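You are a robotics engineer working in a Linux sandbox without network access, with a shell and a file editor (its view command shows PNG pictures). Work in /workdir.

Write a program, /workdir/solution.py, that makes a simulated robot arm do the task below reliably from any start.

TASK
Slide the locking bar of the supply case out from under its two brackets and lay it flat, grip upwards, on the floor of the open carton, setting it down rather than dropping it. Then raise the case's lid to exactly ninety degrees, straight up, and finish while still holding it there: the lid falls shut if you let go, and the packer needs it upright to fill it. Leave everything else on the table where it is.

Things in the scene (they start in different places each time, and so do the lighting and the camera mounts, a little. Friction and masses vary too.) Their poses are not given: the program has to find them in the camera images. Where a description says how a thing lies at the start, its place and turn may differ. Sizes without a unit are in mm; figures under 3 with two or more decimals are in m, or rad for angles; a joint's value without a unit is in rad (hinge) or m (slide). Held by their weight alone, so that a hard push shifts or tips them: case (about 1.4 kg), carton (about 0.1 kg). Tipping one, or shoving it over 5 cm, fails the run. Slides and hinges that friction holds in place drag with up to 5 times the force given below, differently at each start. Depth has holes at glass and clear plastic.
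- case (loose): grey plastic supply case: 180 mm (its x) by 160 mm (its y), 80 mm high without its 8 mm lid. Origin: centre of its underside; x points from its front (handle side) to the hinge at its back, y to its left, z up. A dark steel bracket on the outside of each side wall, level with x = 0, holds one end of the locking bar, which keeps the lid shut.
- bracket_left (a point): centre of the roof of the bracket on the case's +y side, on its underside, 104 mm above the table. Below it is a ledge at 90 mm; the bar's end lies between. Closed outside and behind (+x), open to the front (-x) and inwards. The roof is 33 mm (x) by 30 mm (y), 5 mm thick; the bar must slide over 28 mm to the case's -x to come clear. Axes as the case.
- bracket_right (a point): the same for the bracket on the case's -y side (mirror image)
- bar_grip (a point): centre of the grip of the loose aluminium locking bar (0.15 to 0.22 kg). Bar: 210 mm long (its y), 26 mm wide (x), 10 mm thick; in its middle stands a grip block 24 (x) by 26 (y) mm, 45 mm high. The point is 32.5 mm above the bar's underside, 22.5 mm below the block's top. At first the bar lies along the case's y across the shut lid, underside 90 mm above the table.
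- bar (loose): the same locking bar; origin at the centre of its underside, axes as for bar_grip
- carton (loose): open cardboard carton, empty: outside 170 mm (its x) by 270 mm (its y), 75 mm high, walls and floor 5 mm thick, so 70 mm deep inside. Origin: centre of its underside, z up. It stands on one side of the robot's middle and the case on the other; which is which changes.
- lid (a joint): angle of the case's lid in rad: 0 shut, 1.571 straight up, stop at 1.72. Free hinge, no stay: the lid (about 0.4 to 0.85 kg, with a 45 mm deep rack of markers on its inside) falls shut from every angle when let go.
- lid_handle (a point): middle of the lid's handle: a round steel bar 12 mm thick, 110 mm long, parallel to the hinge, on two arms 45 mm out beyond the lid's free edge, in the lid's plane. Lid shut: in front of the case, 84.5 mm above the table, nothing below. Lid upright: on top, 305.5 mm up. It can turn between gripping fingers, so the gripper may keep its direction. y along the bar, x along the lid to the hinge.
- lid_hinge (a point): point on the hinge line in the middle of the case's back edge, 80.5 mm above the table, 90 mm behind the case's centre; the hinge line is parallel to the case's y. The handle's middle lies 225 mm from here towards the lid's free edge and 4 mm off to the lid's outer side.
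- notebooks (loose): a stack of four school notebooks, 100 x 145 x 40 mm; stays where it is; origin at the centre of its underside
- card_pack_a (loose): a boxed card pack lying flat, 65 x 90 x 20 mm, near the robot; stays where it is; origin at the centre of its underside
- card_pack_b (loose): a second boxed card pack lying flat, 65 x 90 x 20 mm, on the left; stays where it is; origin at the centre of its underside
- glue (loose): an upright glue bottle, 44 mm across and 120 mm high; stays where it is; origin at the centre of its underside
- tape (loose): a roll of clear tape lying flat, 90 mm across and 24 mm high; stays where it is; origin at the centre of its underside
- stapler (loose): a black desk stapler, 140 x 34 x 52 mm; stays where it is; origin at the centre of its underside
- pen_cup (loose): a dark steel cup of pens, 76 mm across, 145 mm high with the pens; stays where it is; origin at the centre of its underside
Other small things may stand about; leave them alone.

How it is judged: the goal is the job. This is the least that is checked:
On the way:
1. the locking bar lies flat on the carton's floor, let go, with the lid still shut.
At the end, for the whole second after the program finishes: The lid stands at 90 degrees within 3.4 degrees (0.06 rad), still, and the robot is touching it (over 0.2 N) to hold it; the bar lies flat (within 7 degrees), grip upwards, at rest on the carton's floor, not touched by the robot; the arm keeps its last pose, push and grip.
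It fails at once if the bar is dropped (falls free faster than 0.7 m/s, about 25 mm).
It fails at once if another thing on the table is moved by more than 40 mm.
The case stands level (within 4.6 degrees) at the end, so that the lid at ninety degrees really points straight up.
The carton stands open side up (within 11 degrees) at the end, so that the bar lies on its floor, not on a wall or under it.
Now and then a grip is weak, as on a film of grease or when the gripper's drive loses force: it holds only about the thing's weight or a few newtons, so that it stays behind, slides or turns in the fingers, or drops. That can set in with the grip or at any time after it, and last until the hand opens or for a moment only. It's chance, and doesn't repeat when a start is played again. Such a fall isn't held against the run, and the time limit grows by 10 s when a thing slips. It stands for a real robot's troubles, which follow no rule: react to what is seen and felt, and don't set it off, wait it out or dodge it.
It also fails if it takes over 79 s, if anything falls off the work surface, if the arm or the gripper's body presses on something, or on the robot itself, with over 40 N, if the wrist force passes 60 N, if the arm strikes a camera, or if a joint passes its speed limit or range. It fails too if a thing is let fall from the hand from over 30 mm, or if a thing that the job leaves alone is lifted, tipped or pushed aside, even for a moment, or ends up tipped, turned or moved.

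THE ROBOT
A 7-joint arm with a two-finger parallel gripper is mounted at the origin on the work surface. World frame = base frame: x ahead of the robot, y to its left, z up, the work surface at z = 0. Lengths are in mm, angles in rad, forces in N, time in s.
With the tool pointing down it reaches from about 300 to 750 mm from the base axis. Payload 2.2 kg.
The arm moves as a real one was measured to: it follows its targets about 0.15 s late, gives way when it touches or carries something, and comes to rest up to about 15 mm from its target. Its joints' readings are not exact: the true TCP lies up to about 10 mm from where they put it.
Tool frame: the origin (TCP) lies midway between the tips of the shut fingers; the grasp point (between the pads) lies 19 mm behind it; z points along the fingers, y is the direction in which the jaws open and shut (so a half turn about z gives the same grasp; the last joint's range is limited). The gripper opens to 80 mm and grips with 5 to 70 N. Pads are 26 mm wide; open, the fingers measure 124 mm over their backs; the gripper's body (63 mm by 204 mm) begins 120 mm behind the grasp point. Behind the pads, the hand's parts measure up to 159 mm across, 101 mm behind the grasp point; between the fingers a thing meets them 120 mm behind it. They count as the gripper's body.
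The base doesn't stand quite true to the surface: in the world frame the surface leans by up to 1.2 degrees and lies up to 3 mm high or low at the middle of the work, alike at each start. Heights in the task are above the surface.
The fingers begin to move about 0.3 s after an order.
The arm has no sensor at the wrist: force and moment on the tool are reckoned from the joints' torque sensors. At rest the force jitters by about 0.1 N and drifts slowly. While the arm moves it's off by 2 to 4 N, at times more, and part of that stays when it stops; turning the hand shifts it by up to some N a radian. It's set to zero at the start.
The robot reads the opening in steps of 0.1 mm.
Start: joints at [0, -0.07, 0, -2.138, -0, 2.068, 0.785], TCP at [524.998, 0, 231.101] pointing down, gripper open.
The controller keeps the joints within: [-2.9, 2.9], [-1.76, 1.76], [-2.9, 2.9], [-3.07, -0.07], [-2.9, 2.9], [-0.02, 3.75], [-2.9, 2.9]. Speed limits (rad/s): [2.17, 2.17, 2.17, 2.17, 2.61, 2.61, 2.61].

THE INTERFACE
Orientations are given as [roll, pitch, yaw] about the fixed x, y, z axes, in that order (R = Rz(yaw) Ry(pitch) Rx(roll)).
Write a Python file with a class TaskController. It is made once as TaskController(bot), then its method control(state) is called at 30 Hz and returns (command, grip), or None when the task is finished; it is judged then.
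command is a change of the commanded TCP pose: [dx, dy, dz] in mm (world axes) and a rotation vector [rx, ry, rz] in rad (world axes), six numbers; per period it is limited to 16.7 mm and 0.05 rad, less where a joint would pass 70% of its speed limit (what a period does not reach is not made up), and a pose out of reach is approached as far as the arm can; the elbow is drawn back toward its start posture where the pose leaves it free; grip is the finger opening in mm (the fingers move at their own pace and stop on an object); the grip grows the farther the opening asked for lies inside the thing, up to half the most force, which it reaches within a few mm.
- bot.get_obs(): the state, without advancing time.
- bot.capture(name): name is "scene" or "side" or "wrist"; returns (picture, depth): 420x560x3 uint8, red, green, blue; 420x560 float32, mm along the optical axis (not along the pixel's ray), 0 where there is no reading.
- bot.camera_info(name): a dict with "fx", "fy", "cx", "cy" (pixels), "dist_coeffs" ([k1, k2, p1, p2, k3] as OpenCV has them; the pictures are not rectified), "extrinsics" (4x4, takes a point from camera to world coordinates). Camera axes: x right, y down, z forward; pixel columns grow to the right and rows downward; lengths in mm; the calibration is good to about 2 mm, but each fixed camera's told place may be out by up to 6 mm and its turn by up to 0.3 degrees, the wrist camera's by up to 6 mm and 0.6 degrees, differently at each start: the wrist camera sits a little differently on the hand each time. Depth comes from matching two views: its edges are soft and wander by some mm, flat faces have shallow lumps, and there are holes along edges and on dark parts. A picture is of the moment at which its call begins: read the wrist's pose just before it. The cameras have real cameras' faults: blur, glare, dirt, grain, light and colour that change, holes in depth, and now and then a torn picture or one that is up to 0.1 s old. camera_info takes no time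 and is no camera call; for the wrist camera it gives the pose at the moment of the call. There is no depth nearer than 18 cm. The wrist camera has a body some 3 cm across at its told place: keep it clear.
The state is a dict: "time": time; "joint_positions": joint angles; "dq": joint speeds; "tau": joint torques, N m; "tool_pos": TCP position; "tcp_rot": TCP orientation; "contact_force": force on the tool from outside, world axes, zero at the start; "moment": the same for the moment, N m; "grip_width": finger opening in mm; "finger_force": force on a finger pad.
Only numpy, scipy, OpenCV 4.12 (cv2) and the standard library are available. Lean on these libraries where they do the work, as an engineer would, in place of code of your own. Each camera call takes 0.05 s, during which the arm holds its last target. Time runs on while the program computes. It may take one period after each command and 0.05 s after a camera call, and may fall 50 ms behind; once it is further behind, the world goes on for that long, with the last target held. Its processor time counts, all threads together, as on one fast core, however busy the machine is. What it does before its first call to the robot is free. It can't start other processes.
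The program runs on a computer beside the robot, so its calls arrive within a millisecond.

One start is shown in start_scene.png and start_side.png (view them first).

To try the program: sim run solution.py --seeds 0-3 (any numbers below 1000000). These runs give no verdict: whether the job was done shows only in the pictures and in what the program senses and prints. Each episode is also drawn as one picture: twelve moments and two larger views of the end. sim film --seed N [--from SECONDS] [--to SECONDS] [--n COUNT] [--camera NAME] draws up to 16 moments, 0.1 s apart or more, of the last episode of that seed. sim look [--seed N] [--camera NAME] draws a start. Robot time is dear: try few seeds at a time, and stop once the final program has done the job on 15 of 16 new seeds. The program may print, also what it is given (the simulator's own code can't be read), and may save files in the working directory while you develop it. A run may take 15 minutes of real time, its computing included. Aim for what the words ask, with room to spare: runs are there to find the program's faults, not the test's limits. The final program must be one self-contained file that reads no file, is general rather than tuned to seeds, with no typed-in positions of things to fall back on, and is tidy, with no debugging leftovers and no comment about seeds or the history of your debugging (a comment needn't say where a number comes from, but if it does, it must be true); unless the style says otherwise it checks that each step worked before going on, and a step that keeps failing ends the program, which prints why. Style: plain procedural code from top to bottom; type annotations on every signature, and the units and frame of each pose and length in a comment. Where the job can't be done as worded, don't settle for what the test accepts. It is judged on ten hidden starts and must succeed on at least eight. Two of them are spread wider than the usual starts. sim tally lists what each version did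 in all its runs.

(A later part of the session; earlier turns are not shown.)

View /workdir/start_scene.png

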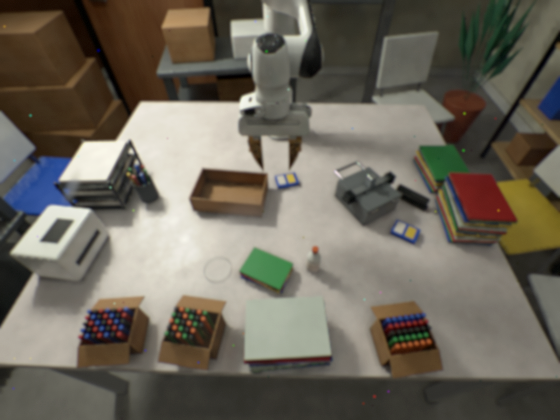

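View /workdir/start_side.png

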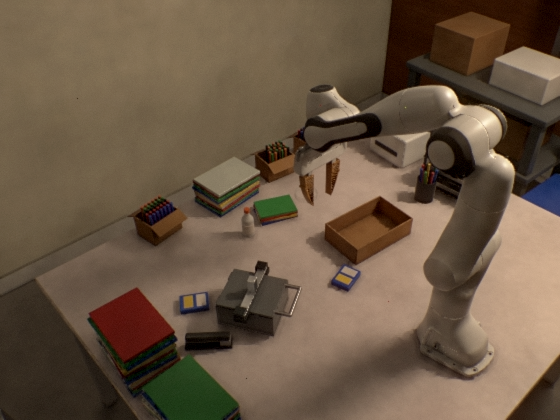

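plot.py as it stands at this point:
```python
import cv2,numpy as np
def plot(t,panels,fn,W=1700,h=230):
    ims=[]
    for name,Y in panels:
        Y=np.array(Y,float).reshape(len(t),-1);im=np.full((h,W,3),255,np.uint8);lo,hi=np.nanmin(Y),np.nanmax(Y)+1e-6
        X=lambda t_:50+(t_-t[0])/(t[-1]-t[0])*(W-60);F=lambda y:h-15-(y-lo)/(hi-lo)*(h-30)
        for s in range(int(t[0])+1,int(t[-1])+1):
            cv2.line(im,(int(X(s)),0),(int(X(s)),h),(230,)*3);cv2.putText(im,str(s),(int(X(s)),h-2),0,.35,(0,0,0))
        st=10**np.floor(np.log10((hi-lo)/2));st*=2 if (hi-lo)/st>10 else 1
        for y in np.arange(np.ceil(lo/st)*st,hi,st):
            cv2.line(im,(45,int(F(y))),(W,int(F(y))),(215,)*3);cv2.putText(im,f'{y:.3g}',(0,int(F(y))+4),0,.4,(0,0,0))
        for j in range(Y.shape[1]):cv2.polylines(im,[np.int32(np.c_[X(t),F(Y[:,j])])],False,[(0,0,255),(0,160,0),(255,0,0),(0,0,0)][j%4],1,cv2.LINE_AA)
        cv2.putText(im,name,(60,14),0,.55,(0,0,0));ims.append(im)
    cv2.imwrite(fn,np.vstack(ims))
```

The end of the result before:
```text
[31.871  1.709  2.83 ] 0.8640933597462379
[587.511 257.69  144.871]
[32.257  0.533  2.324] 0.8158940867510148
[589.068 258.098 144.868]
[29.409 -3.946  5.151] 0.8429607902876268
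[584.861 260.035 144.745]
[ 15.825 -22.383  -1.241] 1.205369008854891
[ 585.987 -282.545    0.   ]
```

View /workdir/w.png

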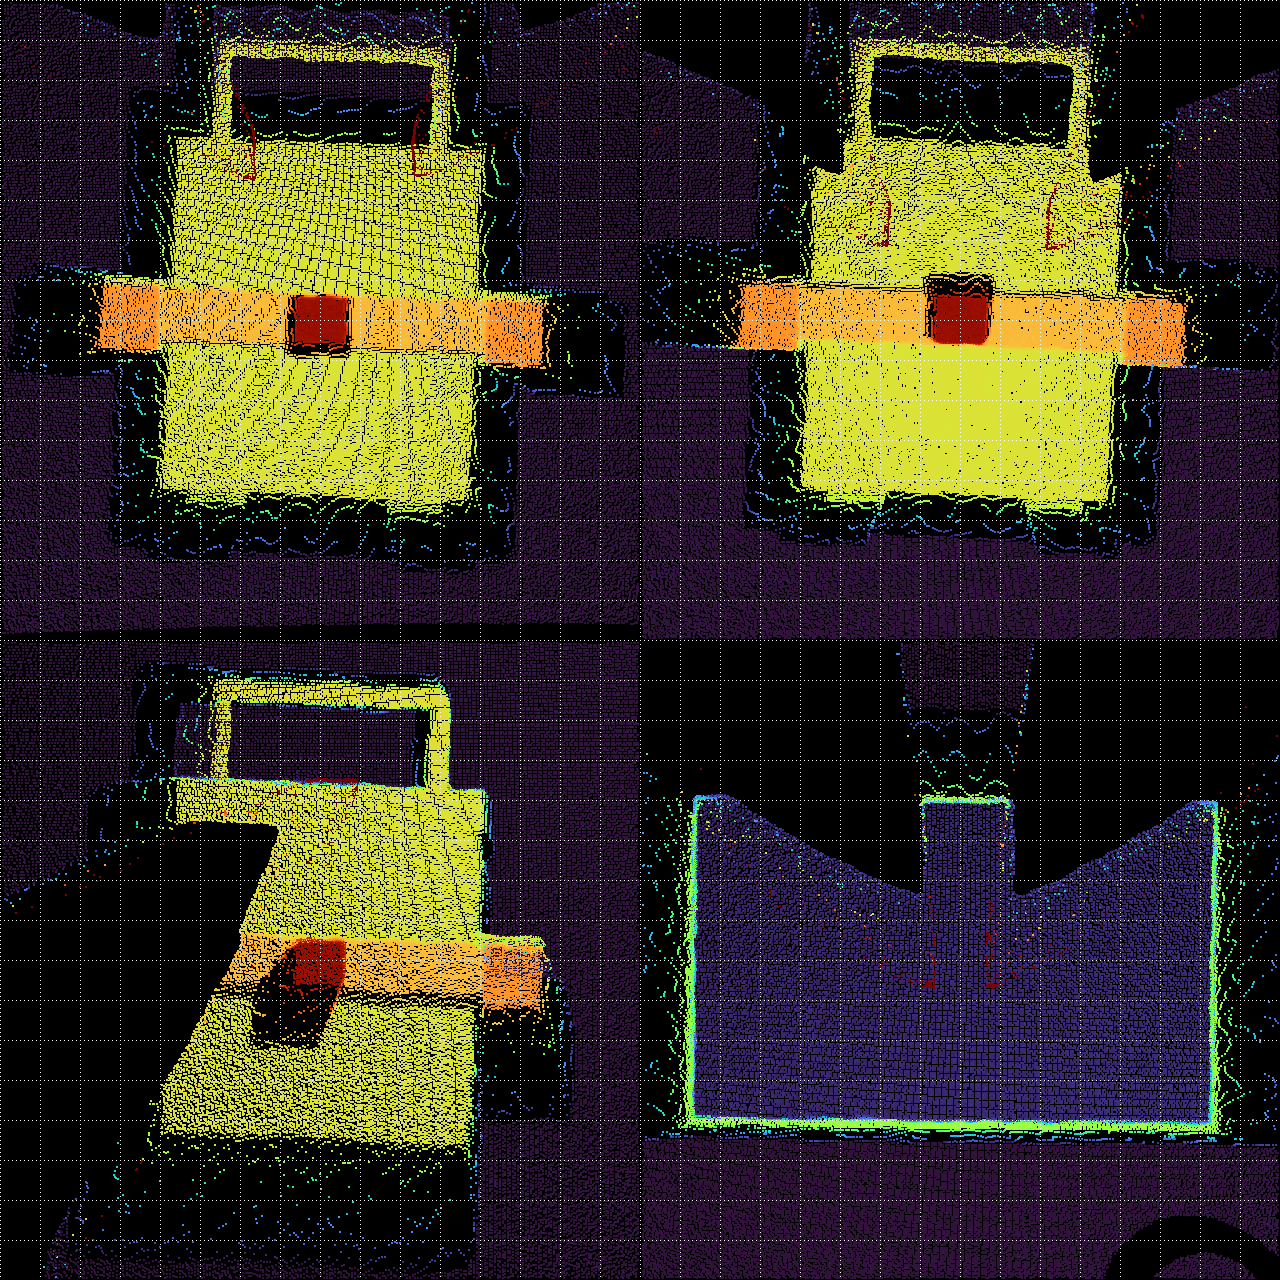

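```bash
cd /workdir; cat > solution.py <<'E'
"""Move the case's locking bar into the carton, then raise the lid and hold it upright.

Units are mm, rad, N and s throughout. Frames:
  world   the robot's base frame, in which the robot reports and is commanded.
  table   the world frame turned about its origin so that z is normal to the work surface.
          Every pose is in this frame unless its comment says otherwise.
  case, carton, bar, tool   the things' own frames, as the task defines them.

The steps that take time are generators: each yield is one control period's command.
"""
from collections import deque
from collections.abc import Callable, Generator
from dataclasses import dataclass, field
from typing import Any

import cv2
import numpy as np
from scipy import ndimage, optimize
from scipy.spatial.transform import Rotation

Array = np.ndarray
Command = tuple[Array, float]  # (TCP change: mm and rad, world frame; finger opening, mm)
Steps = Generator[Command, None, Any]

# Robot
PERIOD = 1 / 30  # s
LAG_PERIODS = 5  # periods by which the arm trails its target
TRIM_GAIN = 3.0  # 1/s, of the integrator that removes the arm's resting error
OPEN = 80.0  # mm, finger opening
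PAD_HALF_WIDTH = 13.0  # mm, tool x
UP = np.array([0.0, 0.0, 1.0])  # table frame
TOOL_DOWN = Rotation.from_euler("x", np.pi)  # tool pointing down, in an upright frame

# Case: mm, case frame. A box is (centre, half sizes).
LID_TOP = 88.0
BRACKET_TOP = 109.0
CASE_BODY = ((0.0, 0.0), (89.0, 79.0))
CASE_BRACKETS = ((1.5, 0.0), (16.5, 111.0))
CASE_HANDLE = ((-135.0, 0.0), (6.0, 55.0))
HANDLE = np.array([-135.0, 0.0, 84.5])
HINGE = np.array([90.0, 0.0, 80.5])
HANDLE_THICKNESS = 12.0

# Carton: mm, carton frame
CARTON_WALLS = ((0.0, 0.0), (81.5, 131.5))
CARTON_FLOOR = 5.0
CARTON_TOP = 75.0

# Bar: mm, bar frame
BAR_SLAB = ((0.0, 0.0, 5.0), (13.0, 105.0, 5.0))
BAR_BLOCK = ((0.0, 0.0, 32.5), (12.0, 13.0, 22.5))
BAR_GRIP_WIDTH = 26.0
BAR_TCP = np.array([0.0, 0.0, 21.0])  # where the fingertips go

# Plan
BAR_CLEAR_X = -42.0  # mm, case x to which the bar is slid
HANDLE_DEPTH = 22.0  # mm, tool z from the handle to the fingertips
FINAL_LEAN = 0.35  # rad by which the hand leans at the upright lid, to extend the arm's reach
ATTEMPTS = 4

# Height map of the work area: mm, table frame
MAP_CELL = 5.0
MAP_ORIGIN = np.array([150.0, -620.0])
MAP_SHAPE = (150, 248)
MAP_CEILING = 190.0


class StepFailed(Exception):
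    """A step did not work; the message says why."""


@dataclass
class Pose:
    pos: Array  # mm
    rot: Rotation


@dataclass
class Arm:
    """The robot's latest state and the servo loop's memory."""

    bot: Any
    state: dict = field(default_factory=dict)
    level: Rotation = field(default_factory=Rotation.identity)  # world frame to table frame
    hand_fix: Rotation = field(default_factory=Rotation.identity)  # reported tool turn to true
    camera_fix: Array = field(default_factory=lambda: np.zeros(3))  # mm, wrist camera frame
    goal: Pose | None = None  # wanted TCP pose
    sent: Pose | None = None  # commanded TCP pose
    trim: Array = field(default_factory=lambda: np.zeros(6))  # mm and rad added to the goal
    recent: deque = field(default_factory=lambda: deque(maxlen=LAG_PERIODS + 1))  # past goals
    grip: float = OPEN  # mm


# ---------------------------------------------------------------- geometry

def flat_pose(x: float, y: float, yaw: float, z: float = 0.0) -> Pose:
    """Pose of a thing that stands level at (x, y, z) mm, turned by yaw rad."""
    return Pose(np.array([x, y, z]), Rotation.from_euler("z", yaw))


def yaw_of(rot: Rotation) -> float:
    """Heading of a frame's x axis, rad."""
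    axis = rot.apply([1.0, 0.0, 0.0])
    return float(np.arctan2(axis[1], axis[0]))


def from_frame(frame: Pose, points: Any) -> Array:
    """Points in the given frame to the table frame, mm."""
    return frame.rot.apply(points) + frame.pos


def to_frame(frame: Pose, points: Array) -> Array:
    """Points in the table frame to the given frame, mm."""
    return (points - frame.pos) @ frame.rot.as_matrix()


def facing(pose: Pose, heading: float) -> Pose:
    """The pose, or its half turn about its own z, whichever heads nearer to heading (rad)."""
    if np.cos(yaw_of(pose.rot) - heading) >= 0:
        return pose
    return Pose(pose.pos, pose.rot * Rotation.from_euler("z", np.pi))


def box_distance(points: Array, box: tuple) -> Array:
    """Signed distance (mm, negative inside) to a 2D or 3D box in the points' frame."""
    centre, half = box
    beyond = np.abs(points[..., :len(centre)] - centre) - half
    return np.linalg.norm(np.maximum(beyond, 0), axis=-1) + np.minimum(beyond.max(axis=-1), 0)


def case_distance(points: Array) -> Array:
    """Signed distance (mm) to the shut case's outline seen from above; case frame."""
    return np.min([box_distance(points, b) for b in (CASE_BODY, CASE_BRACKETS, CASE_HANDLE)], 0)


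def bar_distance(points: Array) -> Array:
    """Signed distance (mm) to the bar's surface; bar frame."""
    return np.minimum(box_distance(points, BAR_SLAB), box_distance(points, BAR_BLOCK))


def thin(points: Array, count: int) -> Array:
    """At most count of the points, evenly picked."""
    return points[np.linspace(0, len(points) - 1, min(count, len(points))).astype(int)]


# ---------------------------------------------------------------- motion

def tcp(arm: Arm) -> Pose:
    """Measured TCP pose."""
    rot = arm.hand_fix * arm.level * Rotation.from_euler("xyz", arm.state["tcp_rot"])
    return Pose(arm.level.apply(arm.state["tool_pos"]), rot)


def force(arm: Arm) -> Array:
    """Force on the tool, N, table frame."""
    return arm.level.apply(arm.state["contact_force"])


def tick(arm: Arm, goal: Pose) -> Steps:
    """Steer towards the goal for one period, trimming out the arm's friction and sag."""
    arm.goal = goal
    arm.recent.append(goal)
    due, now = arm.recent[0], tcp(arm)
    error = np.r_[due.pos - now.pos, (due.rot * now.rot.inv()).as_rotvec()]
    if np.linalg.norm(goal.pos - due.pos) < 20.0:
        arm.trim[:3] += TRIM_GAIN * PERIOD * np.clip(error[:3], -5.0, 5.0)
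        if (goal.rot * due.rot.inv()).magnitude() < 0.05:
            arm.trim[3:] += TRIM_GAIN * PERIOD * np.clip(error[3:], -0.03, 0.03)
    limit = np.repeat([25.0, 0.1], 3)  # mm, rad
    arm.trim = np.clip(arm.trim, -limit, limit)
    shift = goal.pos + arm.trim[:3] - arm.sent.pos
    turn = (Rotation.from_rotvec(arm.trim[3:]) * goal.rot * arm.sent.rot.inv()).as_rotvec()
    shift *= min(1.0, 16.0 / (np.linalg.norm(shift) + 1e-9))
    turn *= min(1.0, 0.048 / (np.linalg.norm(turn) + 1e-9))
    arm.sent = Pose(arm.sent.pos + shift, Rotation.from_rotvec(turn) * arm.sent.rot)
    yield arm.level.inv().apply([shift, turn]).ravel(), arm.grip


def wait(arm: Arm, seconds: float) -> Steps:
    """Hold the goal."""
    for _ in range(round(seconds / PERIOD)):
        yield from tick(arm, arm.goal)


def settle(arm: Arm, tolerance: float, timeout: float = 1.5) -> Steps:
    """Hold the goal until the TCP rests within tolerance (mm) of it, or for timeout (s)."""
    for _ in range(round(timeout / PERIOD)):
        now = tcp(arm)
        if (np.linalg.norm(now.pos - arm.goal.pos) < tolerance
                and (now.rot * arm.goal.rot.inv()).magnitude() < 0.01 * tolerance
                and np.abs(arm.state["dq"]).max() < 0.04):
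            return
        yield from tick(arm, arm.goal)


def ease(seconds: float) -> Array:
    """A smooth rise from 0 to 1, one value a period."""
    return 0.5 - 0.5 * np.cos(np.linspace(0, np.pi, round(seconds / PERIOD) + 1)[1:])


def yielding(load: Array, free: Array) -> Array:
    """One period's retreat (mm) from the load (N) along the unit vectors in free's rows."""
    along = free @ load
    excess = along - np.clip(along, -2.0, 2.0)
    return np.clip(2.0 * excess, -15.0, 15.0) * PERIOD @ free


def move(arm: Arm, target: Pose, speed: float, stop: Callable[[], bool] | None = None,
         give: Callable[[], Array] | None = None) -> Steps:
    """Move straight to the target at a mean speed in mm/s. Return False if stop() cut it short.

    give() is a shift (mm) that is added to the path in each period.
    """
    start = arm.goal
    shift, turn = target.pos - start.pos, (target.rot * start.rot.inv()).as_rotvec()
    given = np.zeros(3)
    for share in ease(max(np.linalg.norm(shift) / speed, np.linalg.norm(turn) / 0.85, 0.4)):
        if stop and stop():
            arm.goal = Pose(tcp(arm).pos, arm.goal.rot)
            return False
        if give:
            given += give()
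        yield from tick(arm, Pose(start.pos + share * shift + given,
                                  Rotation.from_rotvec(share * turn) * start.rot))
    return True


def shifted(arm: Arm, shift: Array) -> Pose:
    """The present goal moved by shift, mm."""
    return Pose(arm.goal.pos + shift, arm.goal.rot)


def pushed(arm: Arm, direction: Array, limit: float) -> Callable[[], bool]:
    """A test for whether the force along direction has grown by limit (N) from now."""
    rest = force(arm)
    return lambda: bool((force(arm) - rest) @ direction > limit)


def close_on(arm: Arm, width: float, what: str) -> Steps:
    """Grip a thing of the given width (mm), letting the hand centre itself on it."""
    rest, jaw_axis = force(arm), arm.goal.rot.apply([[0.0, 1.0, 0.0]])
    arm.grip = width - 11.0
    widths: deque = deque(maxlen=5)
    for count in range(60):
        yield from tick(arm, shifted(arm, yielding(force(arm) - rest, jaw_axis)))
        widths.append(arm.state["grip_width"])
        if count > 18 and np.ptp(widths) < 0.3:
            break
    if abs(widths[-1] - width) > 6.0:
        raise StepFailed(f"the fingers closed to {widths[-1]:.1f} mm, not on {what}")


def lost(arm: Arm) -> bool:
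    """Whether the fingers have closed on nothing."""
    return bool(arm.state["grip_width"] < arm.grip + 4.0)


def let_go(arm: Arm, opening: float, height: float) -> Steps:
    """Open the fingers to opening (mm) and raise the TCP to at least height (mm)."""
    arm.grip = opening
    for _ in range(40):
        if arm.state["grip_width"] > opening - 6.0:
            break
        yield from tick(arm, arm.goal)
    yield from move(arm, shifted(arm, UP * max(height - arm.goal.pos[2], 0.0)), 170.0)


# ---------------------------------------------------------------- cameras

def camera_rays(info: dict, pixels: Array) -> Array:
    """Rays (camera frame, z = 1) through pixels given as (column, row)."""
    matrix = np.array([[info["fx"], 0, info["cx"]], [0, info["fy"], info["cy"]], [0, 0, 1]])
    rays = cv2.undistortPoints(pixels.astype(np.float64)[:, None], matrix,
                               np.asarray(info["dist_coeffs"]))[:, 0]
    return np.c_[rays, np.ones(len(rays))]


def steady_depth(arm: Arm, camera: str) -> Array:
    """Depth image (mm): the median of three, which outvotes a torn or stale one."""
    return np.median([arm.bot.capture(camera)[1] for _ in range(3)], axis=0)


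def point_cloud(arm: Arm, camera: str) -> Array:
    """What a camera sees, as points in the table frame, mm."""
    info = arm.bot.camera_info(camera)
    depth = steady_depth(arm, camera)
    rows, columns = np.nonzero((depth > 0) & (depth < 2300.0))
    points = camera_rays(info, np.c_[columns, rows]) * depth[rows, columns, None]
    if camera == "wrist":
        points += arm.camera_fix
    extrinsics = np.asarray(info["extrinsics"])
    return (points @ extrinsics[:3, :3].T + extrinsics[:3, 3]) @ arm.level.as_matrix().T


def surface_plane(points: Array) -> Array:
    """Fit the work surface as z = a x + b y + c (mm, the points' frame); return (a, b, c)."""
    points = thin(points[(points[:, 0] > 150) & (points[:, 0] < 850)
                         & (np.abs(points[:, 1]) < 600) & (np.abs(points[:, 2]) < 35)], 8000)
    if len(points) < 1000:
        raise StepFailed("the work surface is not in view")
    terms = np.c_[points[:, :2], np.ones(len(points))]
    plane = np.array([0.0, 0.0, np.median(points[:, 2])])
    for band in (15.0, 8.0, 5.0, 3.0, 3.0, 2.5):  # mm
        near = np.abs(terms @ plane - points[:, 2]) < band
        plane = np.linalg.lstsq(terms[near], points[near, 2], rcond=None)[0]
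    return plane


def levelling(plane: Array) -> Rotation:
    """The least rotation that makes a plane (a, b, c) horizontal."""
    return Rotation.align_vectors([UP], [[-plane[0], -plane[1], 1.0]])[0]


def fixed_view(arm: Arm, camera: str) -> tuple[Array, Array]:
    """A fixed camera's points (mm, z = height above the surface) and its surface plane."""
    points = point_cloud(arm, camera)
    plane = surface_plane(points)
    anchor = np.array([500.0, 0.0, 0.0])  # mm, the middle of the work
    on_plane = anchor + UP * (plane @ [anchor[0], anchor[1], 1.0])
    return levelling(plane).apply(points - on_plane) + anchor, plane


def wrist_view(arm: Arm) -> tuple[Array, float]:
    """The wrist camera's points (mm, z = height above the surface) and the surface's z (mm).

    The surface is level in the table frame, so any lean it shows is an error in the hand's
    reported turn. That is taken out of the points and kept for steering.
    """
    arm.state = arm.bot.get_obs()
    hand = tcp(arm).pos
    points = point_cloud(arm, "wrist")
    plane = surface_plane(points)
    fix = levelling(plane)
    arm.sent = Pose(arm.sent.pos, fix * arm.hand_fix.inv() * arm.sent.rot)
    arm.hand_fix = fix
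    surface = float((fix.apply([0.0, 0.0, plane[2]] - hand) + hand)[2])
    return fix.apply(points - hand) + hand - UP * surface, surface


def calibrate_wrist_camera(arm: Arm) -> None:
    """Find how far the wrist camera sits off its told place, from the open fingertips' corners."""
    info = arm.bot.camera_info("wrist")
    near = ndimage.binary_opening(steady_depth(arm, "wrist") < 240.0, np.ones((3, 3)))
    world_to_camera = np.linalg.inv(info["extrinsics"])
    hand = Pose(np.asarray(arm.state["tool_pos"]), Rotation.from_euler("xyz", arm.state["tcp_rot"]))
    offsets = []
    for side in (-1, 1):  # left and right in the picture
        corner = from_frame(hand, [PAD_HALF_WIDTH, side * arm.state["grip_width"] / 2, 0.0])
        told = (world_to_camera @ np.r_[corner, 1.0])[:3]  # mm, camera frame
        column = round(info["cx"] + info["fx"] * told[0] / told[2])
        row = round(info["cy"] + info["fy"] * told[1] / told[2])
        # A window on the tip whose columns run outwards from the gap between the fingers.
        columns = column + side * np.arange(-20, 60)
        labels = ndimage.label(near[row - 20:row + 45, columns])[0]
        finger = labels == np.bincount(labels[labels > 0], minlength=2).argmax()
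        edge = int(np.median(finger[30:45].argmax(axis=1)))
        along = np.arange(4, 30)
        tops = finger[:, np.minimum(edge + along, len(columns) - 1)].argmax(axis=0)
        pixel = np.array([[columns[edge], row - 20 + np.polyfit(along, tops, 1)[1]]])
        offsets.append(told - camera_rays(info, pixel)[0] * told[2])
    if np.linalg.norm(offsets[0] - offsets[1]) < 6.0:
        arm.camera_fix = np.mean(offsets, axis=0)
    else:
        print("The fingertips are not seen clearly: using the wrist camera's told place.")


# ---------------------------------------------------------------- finding things

def map_cells(points: Array) -> tuple[Array, Array]:
    """Height map indices of the points, clipped to the map's border."""
    cells = np.clip((points[:, :2] - MAP_ORIGIN) // MAP_CELL, 0, np.subtract(MAP_SHAPE, 1))
    return tuple(cells.astype(int).T)


def height_map(points: Array) -> Array:
    """Greatest height (mm) in each cell of the work area, leaving out the arm overhead."""
    points = points[points[:, 2] < MAP_CEILING]
    heights = np.zeros(MAP_SHAPE)
    np.maximum.at(heights, map_cells(points), points[:, 2])
    heights[[0, -1]] = heights[:, [0, -1]] = 0.0
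    return heights


def case_template(points: Array) -> Array:
    """Matching weights for the case at points in its frame."""
    body = (box_distance(points, CASE_BODY) < 0) | (box_distance(points, CASE_BRACKETS) < 0)
    around = (box_distance(points, ((10.0, 0.0), (100.0, 105.0))) < 0) & ~body
    handle = box_distance(points, CASE_HANDLE) < 2.0
    return body / body.sum() - 0.7 * around / around.sum() + 0.1 * handle / handle.sum()


def carton_template(points: Array) -> Array:
    """Matching weights for the carton at points in its frame."""
    distance = box_distance(points, CARTON_WALLS)
    rim, inside = np.abs(distance) < 5.5, distance < -16.0
    return rim / rim.sum() - 1.5 * inside / inside.sum()


def match(mask: Array, template: Callable[[Array], Array], what: str) -> Pose:
    """Rough pose of a thing in a mask over the height map, with its x away from the robot."""
    span = np.arange(-33, 34) * MAP_CELL
    grid = np.stack(np.meshgrid(span, span, [0.0], indexing="ij"), axis=-1)[:, :, 0]
    best_score, best = 0.5, None
    for yaw in np.radians(np.arange(-90, 90, 4)):
        weights = template(to_frame(flat_pose(0.0, 0.0, yaw), grid)).astype(np.float32)
        scores = cv2.filter2D(mask.astype(np.float32), -1, weights, borderType=cv2.BORDER_CONSTANT)
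        cell = np.unravel_index(scores.argmax(), scores.shape)
        if scores[cell] > best_score:
            best_score = scores[cell]
            best = flat_pose(*(MAP_ORIGIN + (np.array(cell) + 0.5) * MAP_CELL), yaw)
    if best is None:
        raise StepFailed(f"{what} is not to be seen")
    return best


def fit_outline(points: Array, guess: Pose, misfit: Callable[[Array], Array], surface: float,
                what: str) -> Pose:
    """Refine a level pose so that misfit (mm, of points in the thing's frame) is least."""
    params = np.array([*guess.pos[:2], yaw_of(guess.rot)])
    for reach, scale in ((30.0, 8.0), (8.0, 2.0)):  # mm
        near = thin(points[misfit(to_frame(flat_pose(*params), points)) < reach], 6000)
        if len(near) < 500:
            raise StepFailed(f"the wrist camera does not see {what}")
        params = optimize.least_squares(
            lambda p: misfit(to_frame(flat_pose(*p), near)), params, x_scale=[1.0, 1.0, 0.01],
            loss="cauchy", f_scale=scale, ftol=1e-4, max_nfev=25).x
    return flat_pose(*params, z=surface)


def fit_case(points: Array, guess: Pose, surface: float) -> Pose:
    """Pose of the shut case in a wrist view."""
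    top = points[(points[:, 2] > LID_TOP - 8.0) & (points[:, 2] < BRACKET_TOP + 4.0)]
    case = fit_outline(top, guess, lambda p: np.maximum(case_distance(p) + 2.0, 0.0), surface,
                       "the case")
    if np.sum(box_distance(to_frame(case, top), CASE_HANDLE) < 0) < 60:
        raise StepFailed("the lid's handle is not where a shut lid would have it")
    return case


def fit_carton(points: Array, guess: Pose, surface: float) -> Pose:
    """Pose of the carton in a wrist view."""
    walls = points[(points[:, 2] > 25.0) & (points[:, 2] < CARTON_TOP + 5.0)]
    return fit_outline(walls, guess, lambda p: np.abs(box_distance(p, CARTON_WALLS)), surface,
                       "the carton")


def fit_bar(points: Array, surface: float) -> Pose:
    """Pose of the bar, whichever way up, from points (mm, z above the surface) that show it."""
    if len(points) < 400:
        raise StepFailed("the wrist camera does not see the bar")
    points = thin(points, 900) + UP * surface
    middle = points.mean(axis=0)
    length = np.linalg.svd(points - middle, full_matrices=False)[2][0]
    across = np.cross(length, UP) / np.linalg.norm(np.cross(length, UP))
    upright = Rotation.from_matrix(np.c_[across, length, np.cross(across, length)])
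    middle += length * np.percentile((points - middle) @ length, [1, 99]).mean()
    best_cost, best = np.inf, None
    # Each start is a roll about the bar's length and the bar-frame point (mm) then seen on top.
    for roll, seen in ((0.0, (0, 0, 16)), (np.pi / 2, (-12, 0, 14)), (-np.pi / 2, (12, 0, 14))):
        rot = upright * Rotation.from_euler("y", roll)
        start = middle - rot.apply(seen)
        fit = optimize.least_squares(
            lambda p: bar_distance(to_frame(Pose(start + p[:3], rot * Rotation.from_rotvec(p[3:])),
                                            points)),
            np.zeros(6), x_scale=np.repeat([1.0, 0.02], 3), loss="soft_l1", ftol=1e-4, max_nfev=40)
        if fit.cost < best_cost:
            best_cost = fit.cost
            best = Pose(start + fit.x[:3], rot * Rotation.from_rotvec(fit.x[3:]))
    local = to_frame(best, points)
    on_bar = np.abs(bar_distance(local)) < 3.0
    if on_bar.mean() < 0.7 or np.sum(on_bar & (local[:, 2] > 40.0)) < 15:
        raise StepFailed("what the wrist camera sees is not shaped like the bar")
    return facing(best, 0.0)


def loose_points(points: Array, case: Pose, carton: Pose, margin: float) -> Array:
    """The points (z above the surface) over margin (mm) off the surface, case and carton."""
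    points = points[(points[:, 2] > CARTON_FLOOR + margin) & (points[:, 2] < 170.0)]
    height, in_case = points[:, 2], to_frame(case, points)
    on_case = ((box_distance(in_case, ((-25.0, 0.0), (122.0, 80.0))) < 2 * margin)
               & (height < LID_TOP + 2.0 + margin))
    on_bracket = ((box_distance(in_case, CASE_BRACKETS) < 1.5 * margin)
                  & (np.abs(in_case[:, 1]) > 80.0 - margin) & (height < BRACKET_TOP + 2.0 + margin))
    on_carton = ((np.abs(box_distance(to_frame(carton, points), CARTON_WALLS)) < 4.0 + margin)
                 & (height < CARTON_TOP + margin))
    return points[~(on_case | on_bracket | on_carton)]


def largest_blob(points: Array, around: Array, radius: float) -> Array:
    """The biggest connected cluster among the points within radius (mm) of around."""
    points = points[np.linalg.norm(points[:, :2] - around[:2], axis=1) < radius]
    counts = np.zeros(MAP_SHAPE)
    np.add.at(counts, map_cells(points), 1)
    labels = ndimage.label(ndimage.binary_dilation(counts >= 4), np.ones((3, 3)))[0]
    of_point = labels[map_cells(points)]
    return points[(of_point > 0)
                  & (of_point == np.bincount(of_point[of_point > 0], minlength=1).argmax())]


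# ---------------------------------------------------------------- the job

@dataclass
class Scene:
    """What is known of the table."""

    case: Pose
    carton: Pose
    heights: Array  # mm, height map at the start


def survey(arm: Arm) -> Scene:
    """Set up the table frame and find the case and the carton roughly, with the fixed cameras."""
    calibrate_wrist_camera(arm)
    views = [fixed_view(arm, camera) for camera in ("scene", "side")]
    arm.level = levelling(np.mean([plane for _, plane in views], axis=0))
    arm.goal = arm.sent = tcp(arm)
    heights = height_map(np.vstack([points for points, _ in views]))
    case = match((heights > 76.0) & (heights < 150.0), case_template, "the case")
    carton = match((heights > 45.0) & (heights < 85.0), carton_template, "the carton")
    return Scene(case, carton, heights)


def look_at(arm: Arm, thing: Pose) -> Steps:
    """Put the wrist camera over a thing, with the fingers out of the way; return the view."""
    over = flat_pose(*thing.pos[:2], yaw_of(thing.rot))
    yield from move(arm, Pose(from_frame(over, [-60.0, 0.0, 205.0]), over.rot * TOOL_DOWN), 260.0)
    yield from settle(arm, 10.0)
    return wrist_view(arm)


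def carry_height(scene: Scene, start: Pose, end: Pose) -> float:
    """Height (mm above the surface) at which the bar clears all between two of its poses."""
    cells = np.argwhere(ndimage.median_filter(scene.heights, 3) > BRACKET_TOP - 15.0)
    tall = np.c_[MAP_ORIGIN + (cells + 0.5) * MAP_CELL, scene.heights[tuple(cells.T)]]
    tall = tall[case_distance(to_frame(scene.case, tall)) > 15.0]
    top = BRACKET_TOP
    for share in np.linspace(0.0, 1.0, 20):
        place = (1 - share) * start.pos + share * end.pos
        yaw = (1 - share) * yaw_of(start.rot) + share * yaw_of(end.rot)
        swept = box_distance(to_frame(flat_pose(*place[:2], yaw), tall), ((0, 0), (13, 105))) < 25.0
        top = np.max(tall[swept, 2], initial=top)
    return float(top + 22.0)


def grasp_bar(arm: Arm, bar: Pose) -> Steps:
    """Grip the bar's block from above, with the jaws closing along the bar."""
    grasp = Pose(from_frame(bar, BAR_TCP), bar.rot * TOOL_DOWN)
    arm.grip = BAR_GRIP_WIDTH + 26.0
    yield from move(arm, Pose(from_frame(bar, BAR_TCP + UP * 50.0), grasp.rot), 130.0)
    yield from settle(arm, 3.0, 0.6)
    if not (yield from move(arm, grasp, 70.0, pushed(arm, UP, 7.0))):
        raise StepFailed("the fingers met something above the bar's grip")
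    yield from settle(arm, 1.2, 1.0)
    yield from close_on(arm, BAR_GRIP_WIDTH, "the bar's grip")


def slide_bar_clear(arm: Arm, case: Pose, bar: Pose) -> Steps:
    """Slide the gripped bar to the case's front, if an end of it is at a bracket."""
    ends = to_frame(case, from_frame(bar, [[0.0, -105.0, 0.0], [0.0, 105.0, 0.0]]))
    caught = (box_distance(ends, CASE_BRACKETS) < 20.0) & (np.abs(ends[:, 2] - 92.0) < 10.0)
    if not caught.any():
        return
    forward, sideways, upwards = case.rot.as_matrix().T
    rest, blocked = force(arm), pushed(arm, forward, 9.0)
    target = shifted(arm, forward * (BAR_CLEAR_X - ends[caught, 0].max()) + UP * 1.5)
    if not (yield from move(arm, target, 35.0, lambda: blocked() or lost(arm),
                            lambda: yielding(force(arm) - rest, np.array([sideways, upwards])))):
        raise StepFailed("the bar did not slide out of its brackets")
    yield from settle(arm, 3.0, 0.4)


def carry_bar(arm: Arm, scene: Scene, bar: Pose) -> Steps:
    """Lift the gripped bar and bring it over the carton."""
    lifted = scene.case.pos[2] + carry_height(scene, bar, scene.carton) + BAR_TCP[2]
    snagged = pushed(arm, -UP, 8.0)
    if not (yield from move(arm, shifted(arm, UP * (lifted - arm.goal.pos[2])), 60.0,
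                            lambda: snagged() or lost(arm))):
        raise StepFailed("the bar did not come up with the hand")
    yield from wait(arm, 0.15)
    over = Pose(np.r_[scene.carton.pos[:2], lifted], scene.carton.rot * TOOL_DOWN)
    if not (yield from move(arm, over, 230.0, lambda: lost(arm))):
        raise StepFailed("the bar slipped from the fingers on the way")
    yield from settle(arm, 10.0)


def set_bar_down(arm: Arm, scene: Scene) -> Steps:
    """Lower the gripped bar until the carton's floor bears it."""
    points, surface = wrist_view(arm)
    scene.carton = fit_carton(points, scene.carton, surface)
    down = Pose(from_frame(scene.carton, BAR_TCP + UP * CARTON_FLOOR), scene.carton.rot * TOOL_DOWN)
    yield from move(arm, Pose(np.r_[down.pos[:2], arm.goal.pos[2] - 15.0], down.rot), 80.0)
    bumped = pushed(arm, UP, 7.0)
    if (yield from move(arm, Pose(down.pos + UP * 12.0, down.rot), 90.0,
                        lambda: bumped() or lost(arm))):
        yield from wait(arm, 0.3)
        landed = pushed(arm, UP, 4.0)
        if (yield from move(arm, Pose(down.pos - UP * 15.0, down.rot), 14.0,
                            lambda: landed() or lost(arm))):
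            raise StepFailed("the bar did not meet the carton's floor")


def bar_is_stowed(bar: Pose, carton: Pose) -> bool:
    """Whether the bar lies flat, grip upwards, on the carton's floor."""
    place = to_frame(carton, bar.pos)
    return bool(box_distance(place, CARTON_WALLS) < 0 and abs(place[2] - CARTON_FLOOR) < 5.0
                and bar.rot.apply(UP)[2] > np.cos(0.15))


def stow_bar(arm: Arm, scene: Scene) -> Steps:
    """Move the bar from the case to the carton's floor, and see that it lies there."""
    points, surface = yield from look_at(arm, scene.case)
    scene.case = fit_case(points, scene.case, surface)
    bar = fit_bar(largest_blob(loose_points(points, scene.case, scene.carton, 4.0),
                               scene.case.pos, 125.0), surface)
    yield from grasp_bar(arm, bar)
    yield from slide_bar_clear(arm, scene.case, bar)
    yield from carry_bar(arm, scene, bar)
    yield from set_bar_down(arm, scene)
    yield from let_go(arm, BAR_GRIP_WIDTH + 20.0, 120.0)
    arm.grip = OPEN
    points, surface = yield from look_at(arm, scene.carton)
    scene.carton = fit_carton(points, scene.carton, surface)
    bar = fit_bar(largest_blob(loose_points(points, scene.case, scene.carton, 4.0),
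                               scene.carton.pos, 125.0), surface)
    if not bar_is_stowed(bar, scene.carton):
        raise StepFailed("the bar is not flat in the carton")


def handle_grasp(case: Pose, angle: float) -> Pose:
    """TCP pose that holds the handle with the lid at angle (rad)."""
    handle = HINGE + Rotation.from_euler("y", angle).apply(HANDLE - HINGE)  # mm, case frame
    lean = Rotation.from_euler("y", -FINAL_LEAN * angle / (np.pi / 2))
    rot = case.rot * lean * Rotation.from_euler("z", np.pi / 2) * TOOL_DOWN
    return Pose(from_frame(case, handle) + rot.apply([0.0, 0.0, HANDLE_DEPTH]), rot)


def grasp_handle(arm: Arm, scene: Scene) -> Steps:
    """Find the shut lid's handle and grip it from above."""
    arm.grip = OPEN
    lookout = Pose(from_frame(scene.case, [-110.0, -45.0, 200.0]), handle_grasp(scene.case, 0.0).rot)
    yield from move(arm, lookout, 260.0)
    yield from settle(arm, 10.0)
    points, surface = wrist_view(arm)
    scene.case = fit_case(points, scene.case, surface)
    grasp = handle_grasp(scene.case, 0.0)
    arm.grip = HANDLE_THICKNESS + 24.0
    yield from move(arm, Pose(grasp.pos + UP * 45.0, grasp.rot), 120.0)
    yield from settle(arm, 3.0, 0.6)
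    if not (yield from move(arm, grasp, 70.0, pushed(arm, UP, 7.0))):
        raise StepFailed("the fingers met something above the handle")
    yield from settle(arm, 1.2, 1.0)
    rest = force(arm)
    yield from close_on(arm, HANDLE_THICKNESS, "the handle")
    return rest


def swing_lid(arm: Arm, case: Pose, start: float, end: float, rest: Array) -> Steps:
    """Swing the gripped lid between two angles (rad), giving way to all but the swing's force.

    rest is the force reading (N) of the empty hand.
    """
    offset = arm.goal.pos - handle_grasp(case, start).pos  # mm
    for angle in start + (end - start) * ease(0.6 + 2.8 * abs(end - start)):
        if lost(arm):
            raise StepFailed("the handle slipped from the fingers")
        lid_axes = (case.rot * Rotation.from_euler("y", angle)).as_matrix().T
        offset += yielding(force(arm) - rest, lid_axes[:2])
        grasp = handle_grasp(case, angle)
        yield from tick(arm, Pose(grasp.pos + offset, grasp.rot))
    yield from settle(arm, 1.5, 1.0)


def seen_lid_angle(arm: Arm, case: Pose) -> float:
    """Angle (rad) of the nearly upright lid's outer face, as the scene camera sees it."""
    local = to_frame(flat_pose(*case.pos[:2], yaw_of(case.rot)), fixed_view(arm, "scene")[0])
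    face = local[box_distance(local, ((HINGE[0] + 8.0, 0.0, 172.0), (45.0, 60.0, 68.0))) < 0]
    if len(face) < 150:
        raise StepFailed("the lid is not seen standing up")
    terms = np.c_[face[:, 1:] - face[:, 1:].mean(axis=0), np.ones(len(face))]
    fit = optimize.least_squares(lambda p: terms @ p - face[:, 0], [0.0, 0.0, np.median(face[:, 0])],
                                 loss="cauchy", f_scale=3.0)
    return float(np.pi / 2 + np.arctan(fit.x[1]))


def raise_lid(arm: Arm, scene: Scene) -> Steps:
    """Raise the lid to ninety degrees and keep hold of it."""
    rest = yield from grasp_handle(arm, scene)
    yield from swing_lid(arm, scene.case, 0.0, np.pi / 2, rest)
    seen_lid_angle(arm, scene.case)


def run(arm: Arm) -> Steps:
    """The whole job."""
    try:
        scene = survey(arm)
        yield from stow_bar(arm, scene)
        yield from raise_lid(arm, scene)
    except StepFailed as failure:
        print(f"Stopped: {failure}.")


class TaskController:
    def __init__(self, bot: Any) -> None:
        self.arm = Arm(bot)
        self.steps = run(self.arm)

    def control(self, state: dict) -> Command | None:
        self.arm.state = state
        return next(self.steps, None)
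E
cat > dev_tail.py <<'E'

# ---- development instrumentation
import pickle, os, inspect, functools, traceback
LOG=[];EV=[];CAPS=[];_A=[None]
np.set_printoptions(precision=1,suppress=True,linewidth=170)
def _f(r):
    if isinstance(r,Pose): return f"{r.pos} {np.degrees(r.rot.as_euler('xyz'))}"
    if isinstance(r,float): return f"{r:.4f}"
    if type(r).__name__=='Scene': return _f(r.case)+_f(r.carton)+str(_A[0].camera_fix)
    if isinstance(r,(bool,str)): return str(r)
    return ''
def _note(s):
    a=_A[0];t=a.bot.get_obs()['time'];EV.append((t,s));print(f"{t:5.1f} {s}")
def _wrap(n):
    f=globals().get(n)
    if f is None: return
    if inspect.isgeneratorfunction(f):
        def g(*a,**k):
            r=yield from f(*a,**k);A=_A[0];_note(f"{n} done tcp{tcp(A).pos} F{force(A)} w{A.state['grip_width']:.1f} ff{A.state['finger_force']:.1f}");return r
    else:
        def g(*a,**k):
            try: r=f(*a,**k)
            except StepFailed as e:
                CAPS.append((n,a if n.startswith('fit') else None));_note(f"{n} FAILED {e}");raise
            if n=='wrist_view':CAPS.append((n,(r[0].astype(np.float32),r[1])));return r
            _note(f"{n} -> {_f(r)}");return r
    globals()[n]=g
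for _n in 'survey wrist_view fit_case fit_carton fit_bar carry_height grasp_bar slide_bar_clear carry_bar set_bar_down grasp_handle swing_lid seen_lid_angle search_bar right_bar'.split(): _wrap(_n)
_TC=TaskController
class TaskController(_TC):
    def control(s,st):
        _A[0]=s.arm
        try: r=super().control(st)
        except Exception: traceback.print_exc(file=__import__('sys').stdout);r=None
        if s.arm.goal is not None: LOG.append((st,s.arm.goal.pos,tcp(s.arm).pos,s.arm.trim.copy(),(tcp(s.arm).rot*s.arm.goal.rot.inv()).as_rotvec()))
        if r is None or (st['time']>77 and len(LOG)%30==0):
            fn=f'/workdir/d/r{os.getpid()}.pkl';print('log',fn)
            pickle.dump((LOG,EV,[(n,a if n=='wrist_view' else None) for n,a in CAPS]),open(fn,'wb'))
        return r
E
cat > pl.py <<'E'
from plot import *
import pickle,glob,sys,os
fn=sys.argv[1] if len(sys.argv)>1 and sys.argv[1]!='-' else max(glob.glob('d/r*.pkl'),key=os.path.getmtime)
log,ev,caps=pickle.load(open(fn,'rb'))
if len(sys.argv)>2: log=[l for l in log if float(sys.argv[2])<l[0]['time']<float(sys.argv[3])]
g=lambda k:np.array([l[0][k] for l in log]);t=g('time');G=np.array([l[1] for l in log]);P=np.array([l[2] for l in log])
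Gd=np.vstack([G[:1].repeat(5,0),G[:-5]])
plot(t,[('pos',P-[400,0,0]),('err',np.clip(P-Gd,-10,10)),('trim',[l[3][:3] for l in log]),('roterr',np.clip([l[4] for l in log],-.04,.04)),('F',g('contact_force')),('w,ff',np.c_[g('grip_width'),g('finger_force')])],'p.png',h=210)
E
cat > go.sh <<'E'
cat solution.py $2 dev_tail.py > dev.py; sim run dev.py --seeds $1
E
sh go.sh 0-0; python3 pl.py
```

```text
seed 0: ran (32.78 s, 0.62 s of it while the program computed)
  peaks (forces smoothed over 0.04 s; joint_speed as a share of its limit): {'wrist_N': 4.49, 'joint_speed': 0.52}
  printed:
      0.7 survey -> [492.5 262.5   0. ] [  0.   0. -26.][ 522.5 -247.5    0. ] [0. 0. 6.][-0.3 -2.3  0. ]
      3.6 fit_case -> [499.  263.4  -3.1] [  0.   0. -25.]
      3.7 fit_bar -> [499.5 264.9  87.4] [  0.   -0.3 -24.9]
      7.3 grasp_bar done tcp[499.4 264.4 108.5] F[ 1.6  1.  -0.1] w24.1 ff35.0
      8.6 slide_bar_clear done tcp[459.8 280.6 109.1] F[ 1.4 -0.5 -2.1] w24.1 ff35.0
      8.6 carry_height -> 131.0000
     13.2 carry_bar done tcp[ 523.8 -245.9  149.6] F[-0.2  0.8 -2.1] w24.1 ff35.0
     13.3 fit_carton -> [ 530.8 -254.2   -0.2] [0.  0.  6.9]
     16.3 set_bar_down done tcp[ 528.8 -251.5   24.8] F[-3.5  2.   5.3] w24.1 ff35.0
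     18.5 fit_carton -> [ 529.6 -254.6   -0.7] [0.  0.  6.8]
     18.6 fit_bar -> [ 526.8 -253.1    4.5] [-0.   0.2  6.7]
     22.4 fit_case -> [499.8 265.1  -3.5] [  0.    0.  -24.6]
     26.3 grasp_handle done tcp[377.  321.3  59.1] F[-5.7 -1.3 -0.1] w6.6 ff35.0
     31.3 swing_lid done tcp[593.5 222.2 279.3] F[-7.  -1.7 -1.5] w6.6 ff35.0
     31.5 seen_lid_angle -> 1.2505
    log /workdir/d/r7538.pkl
seed 0 drawn, picture: /workdir/pics/film_14_0.png
1 run
```

View /workdir/pics/film_14_0.png

View /workdir/p.png

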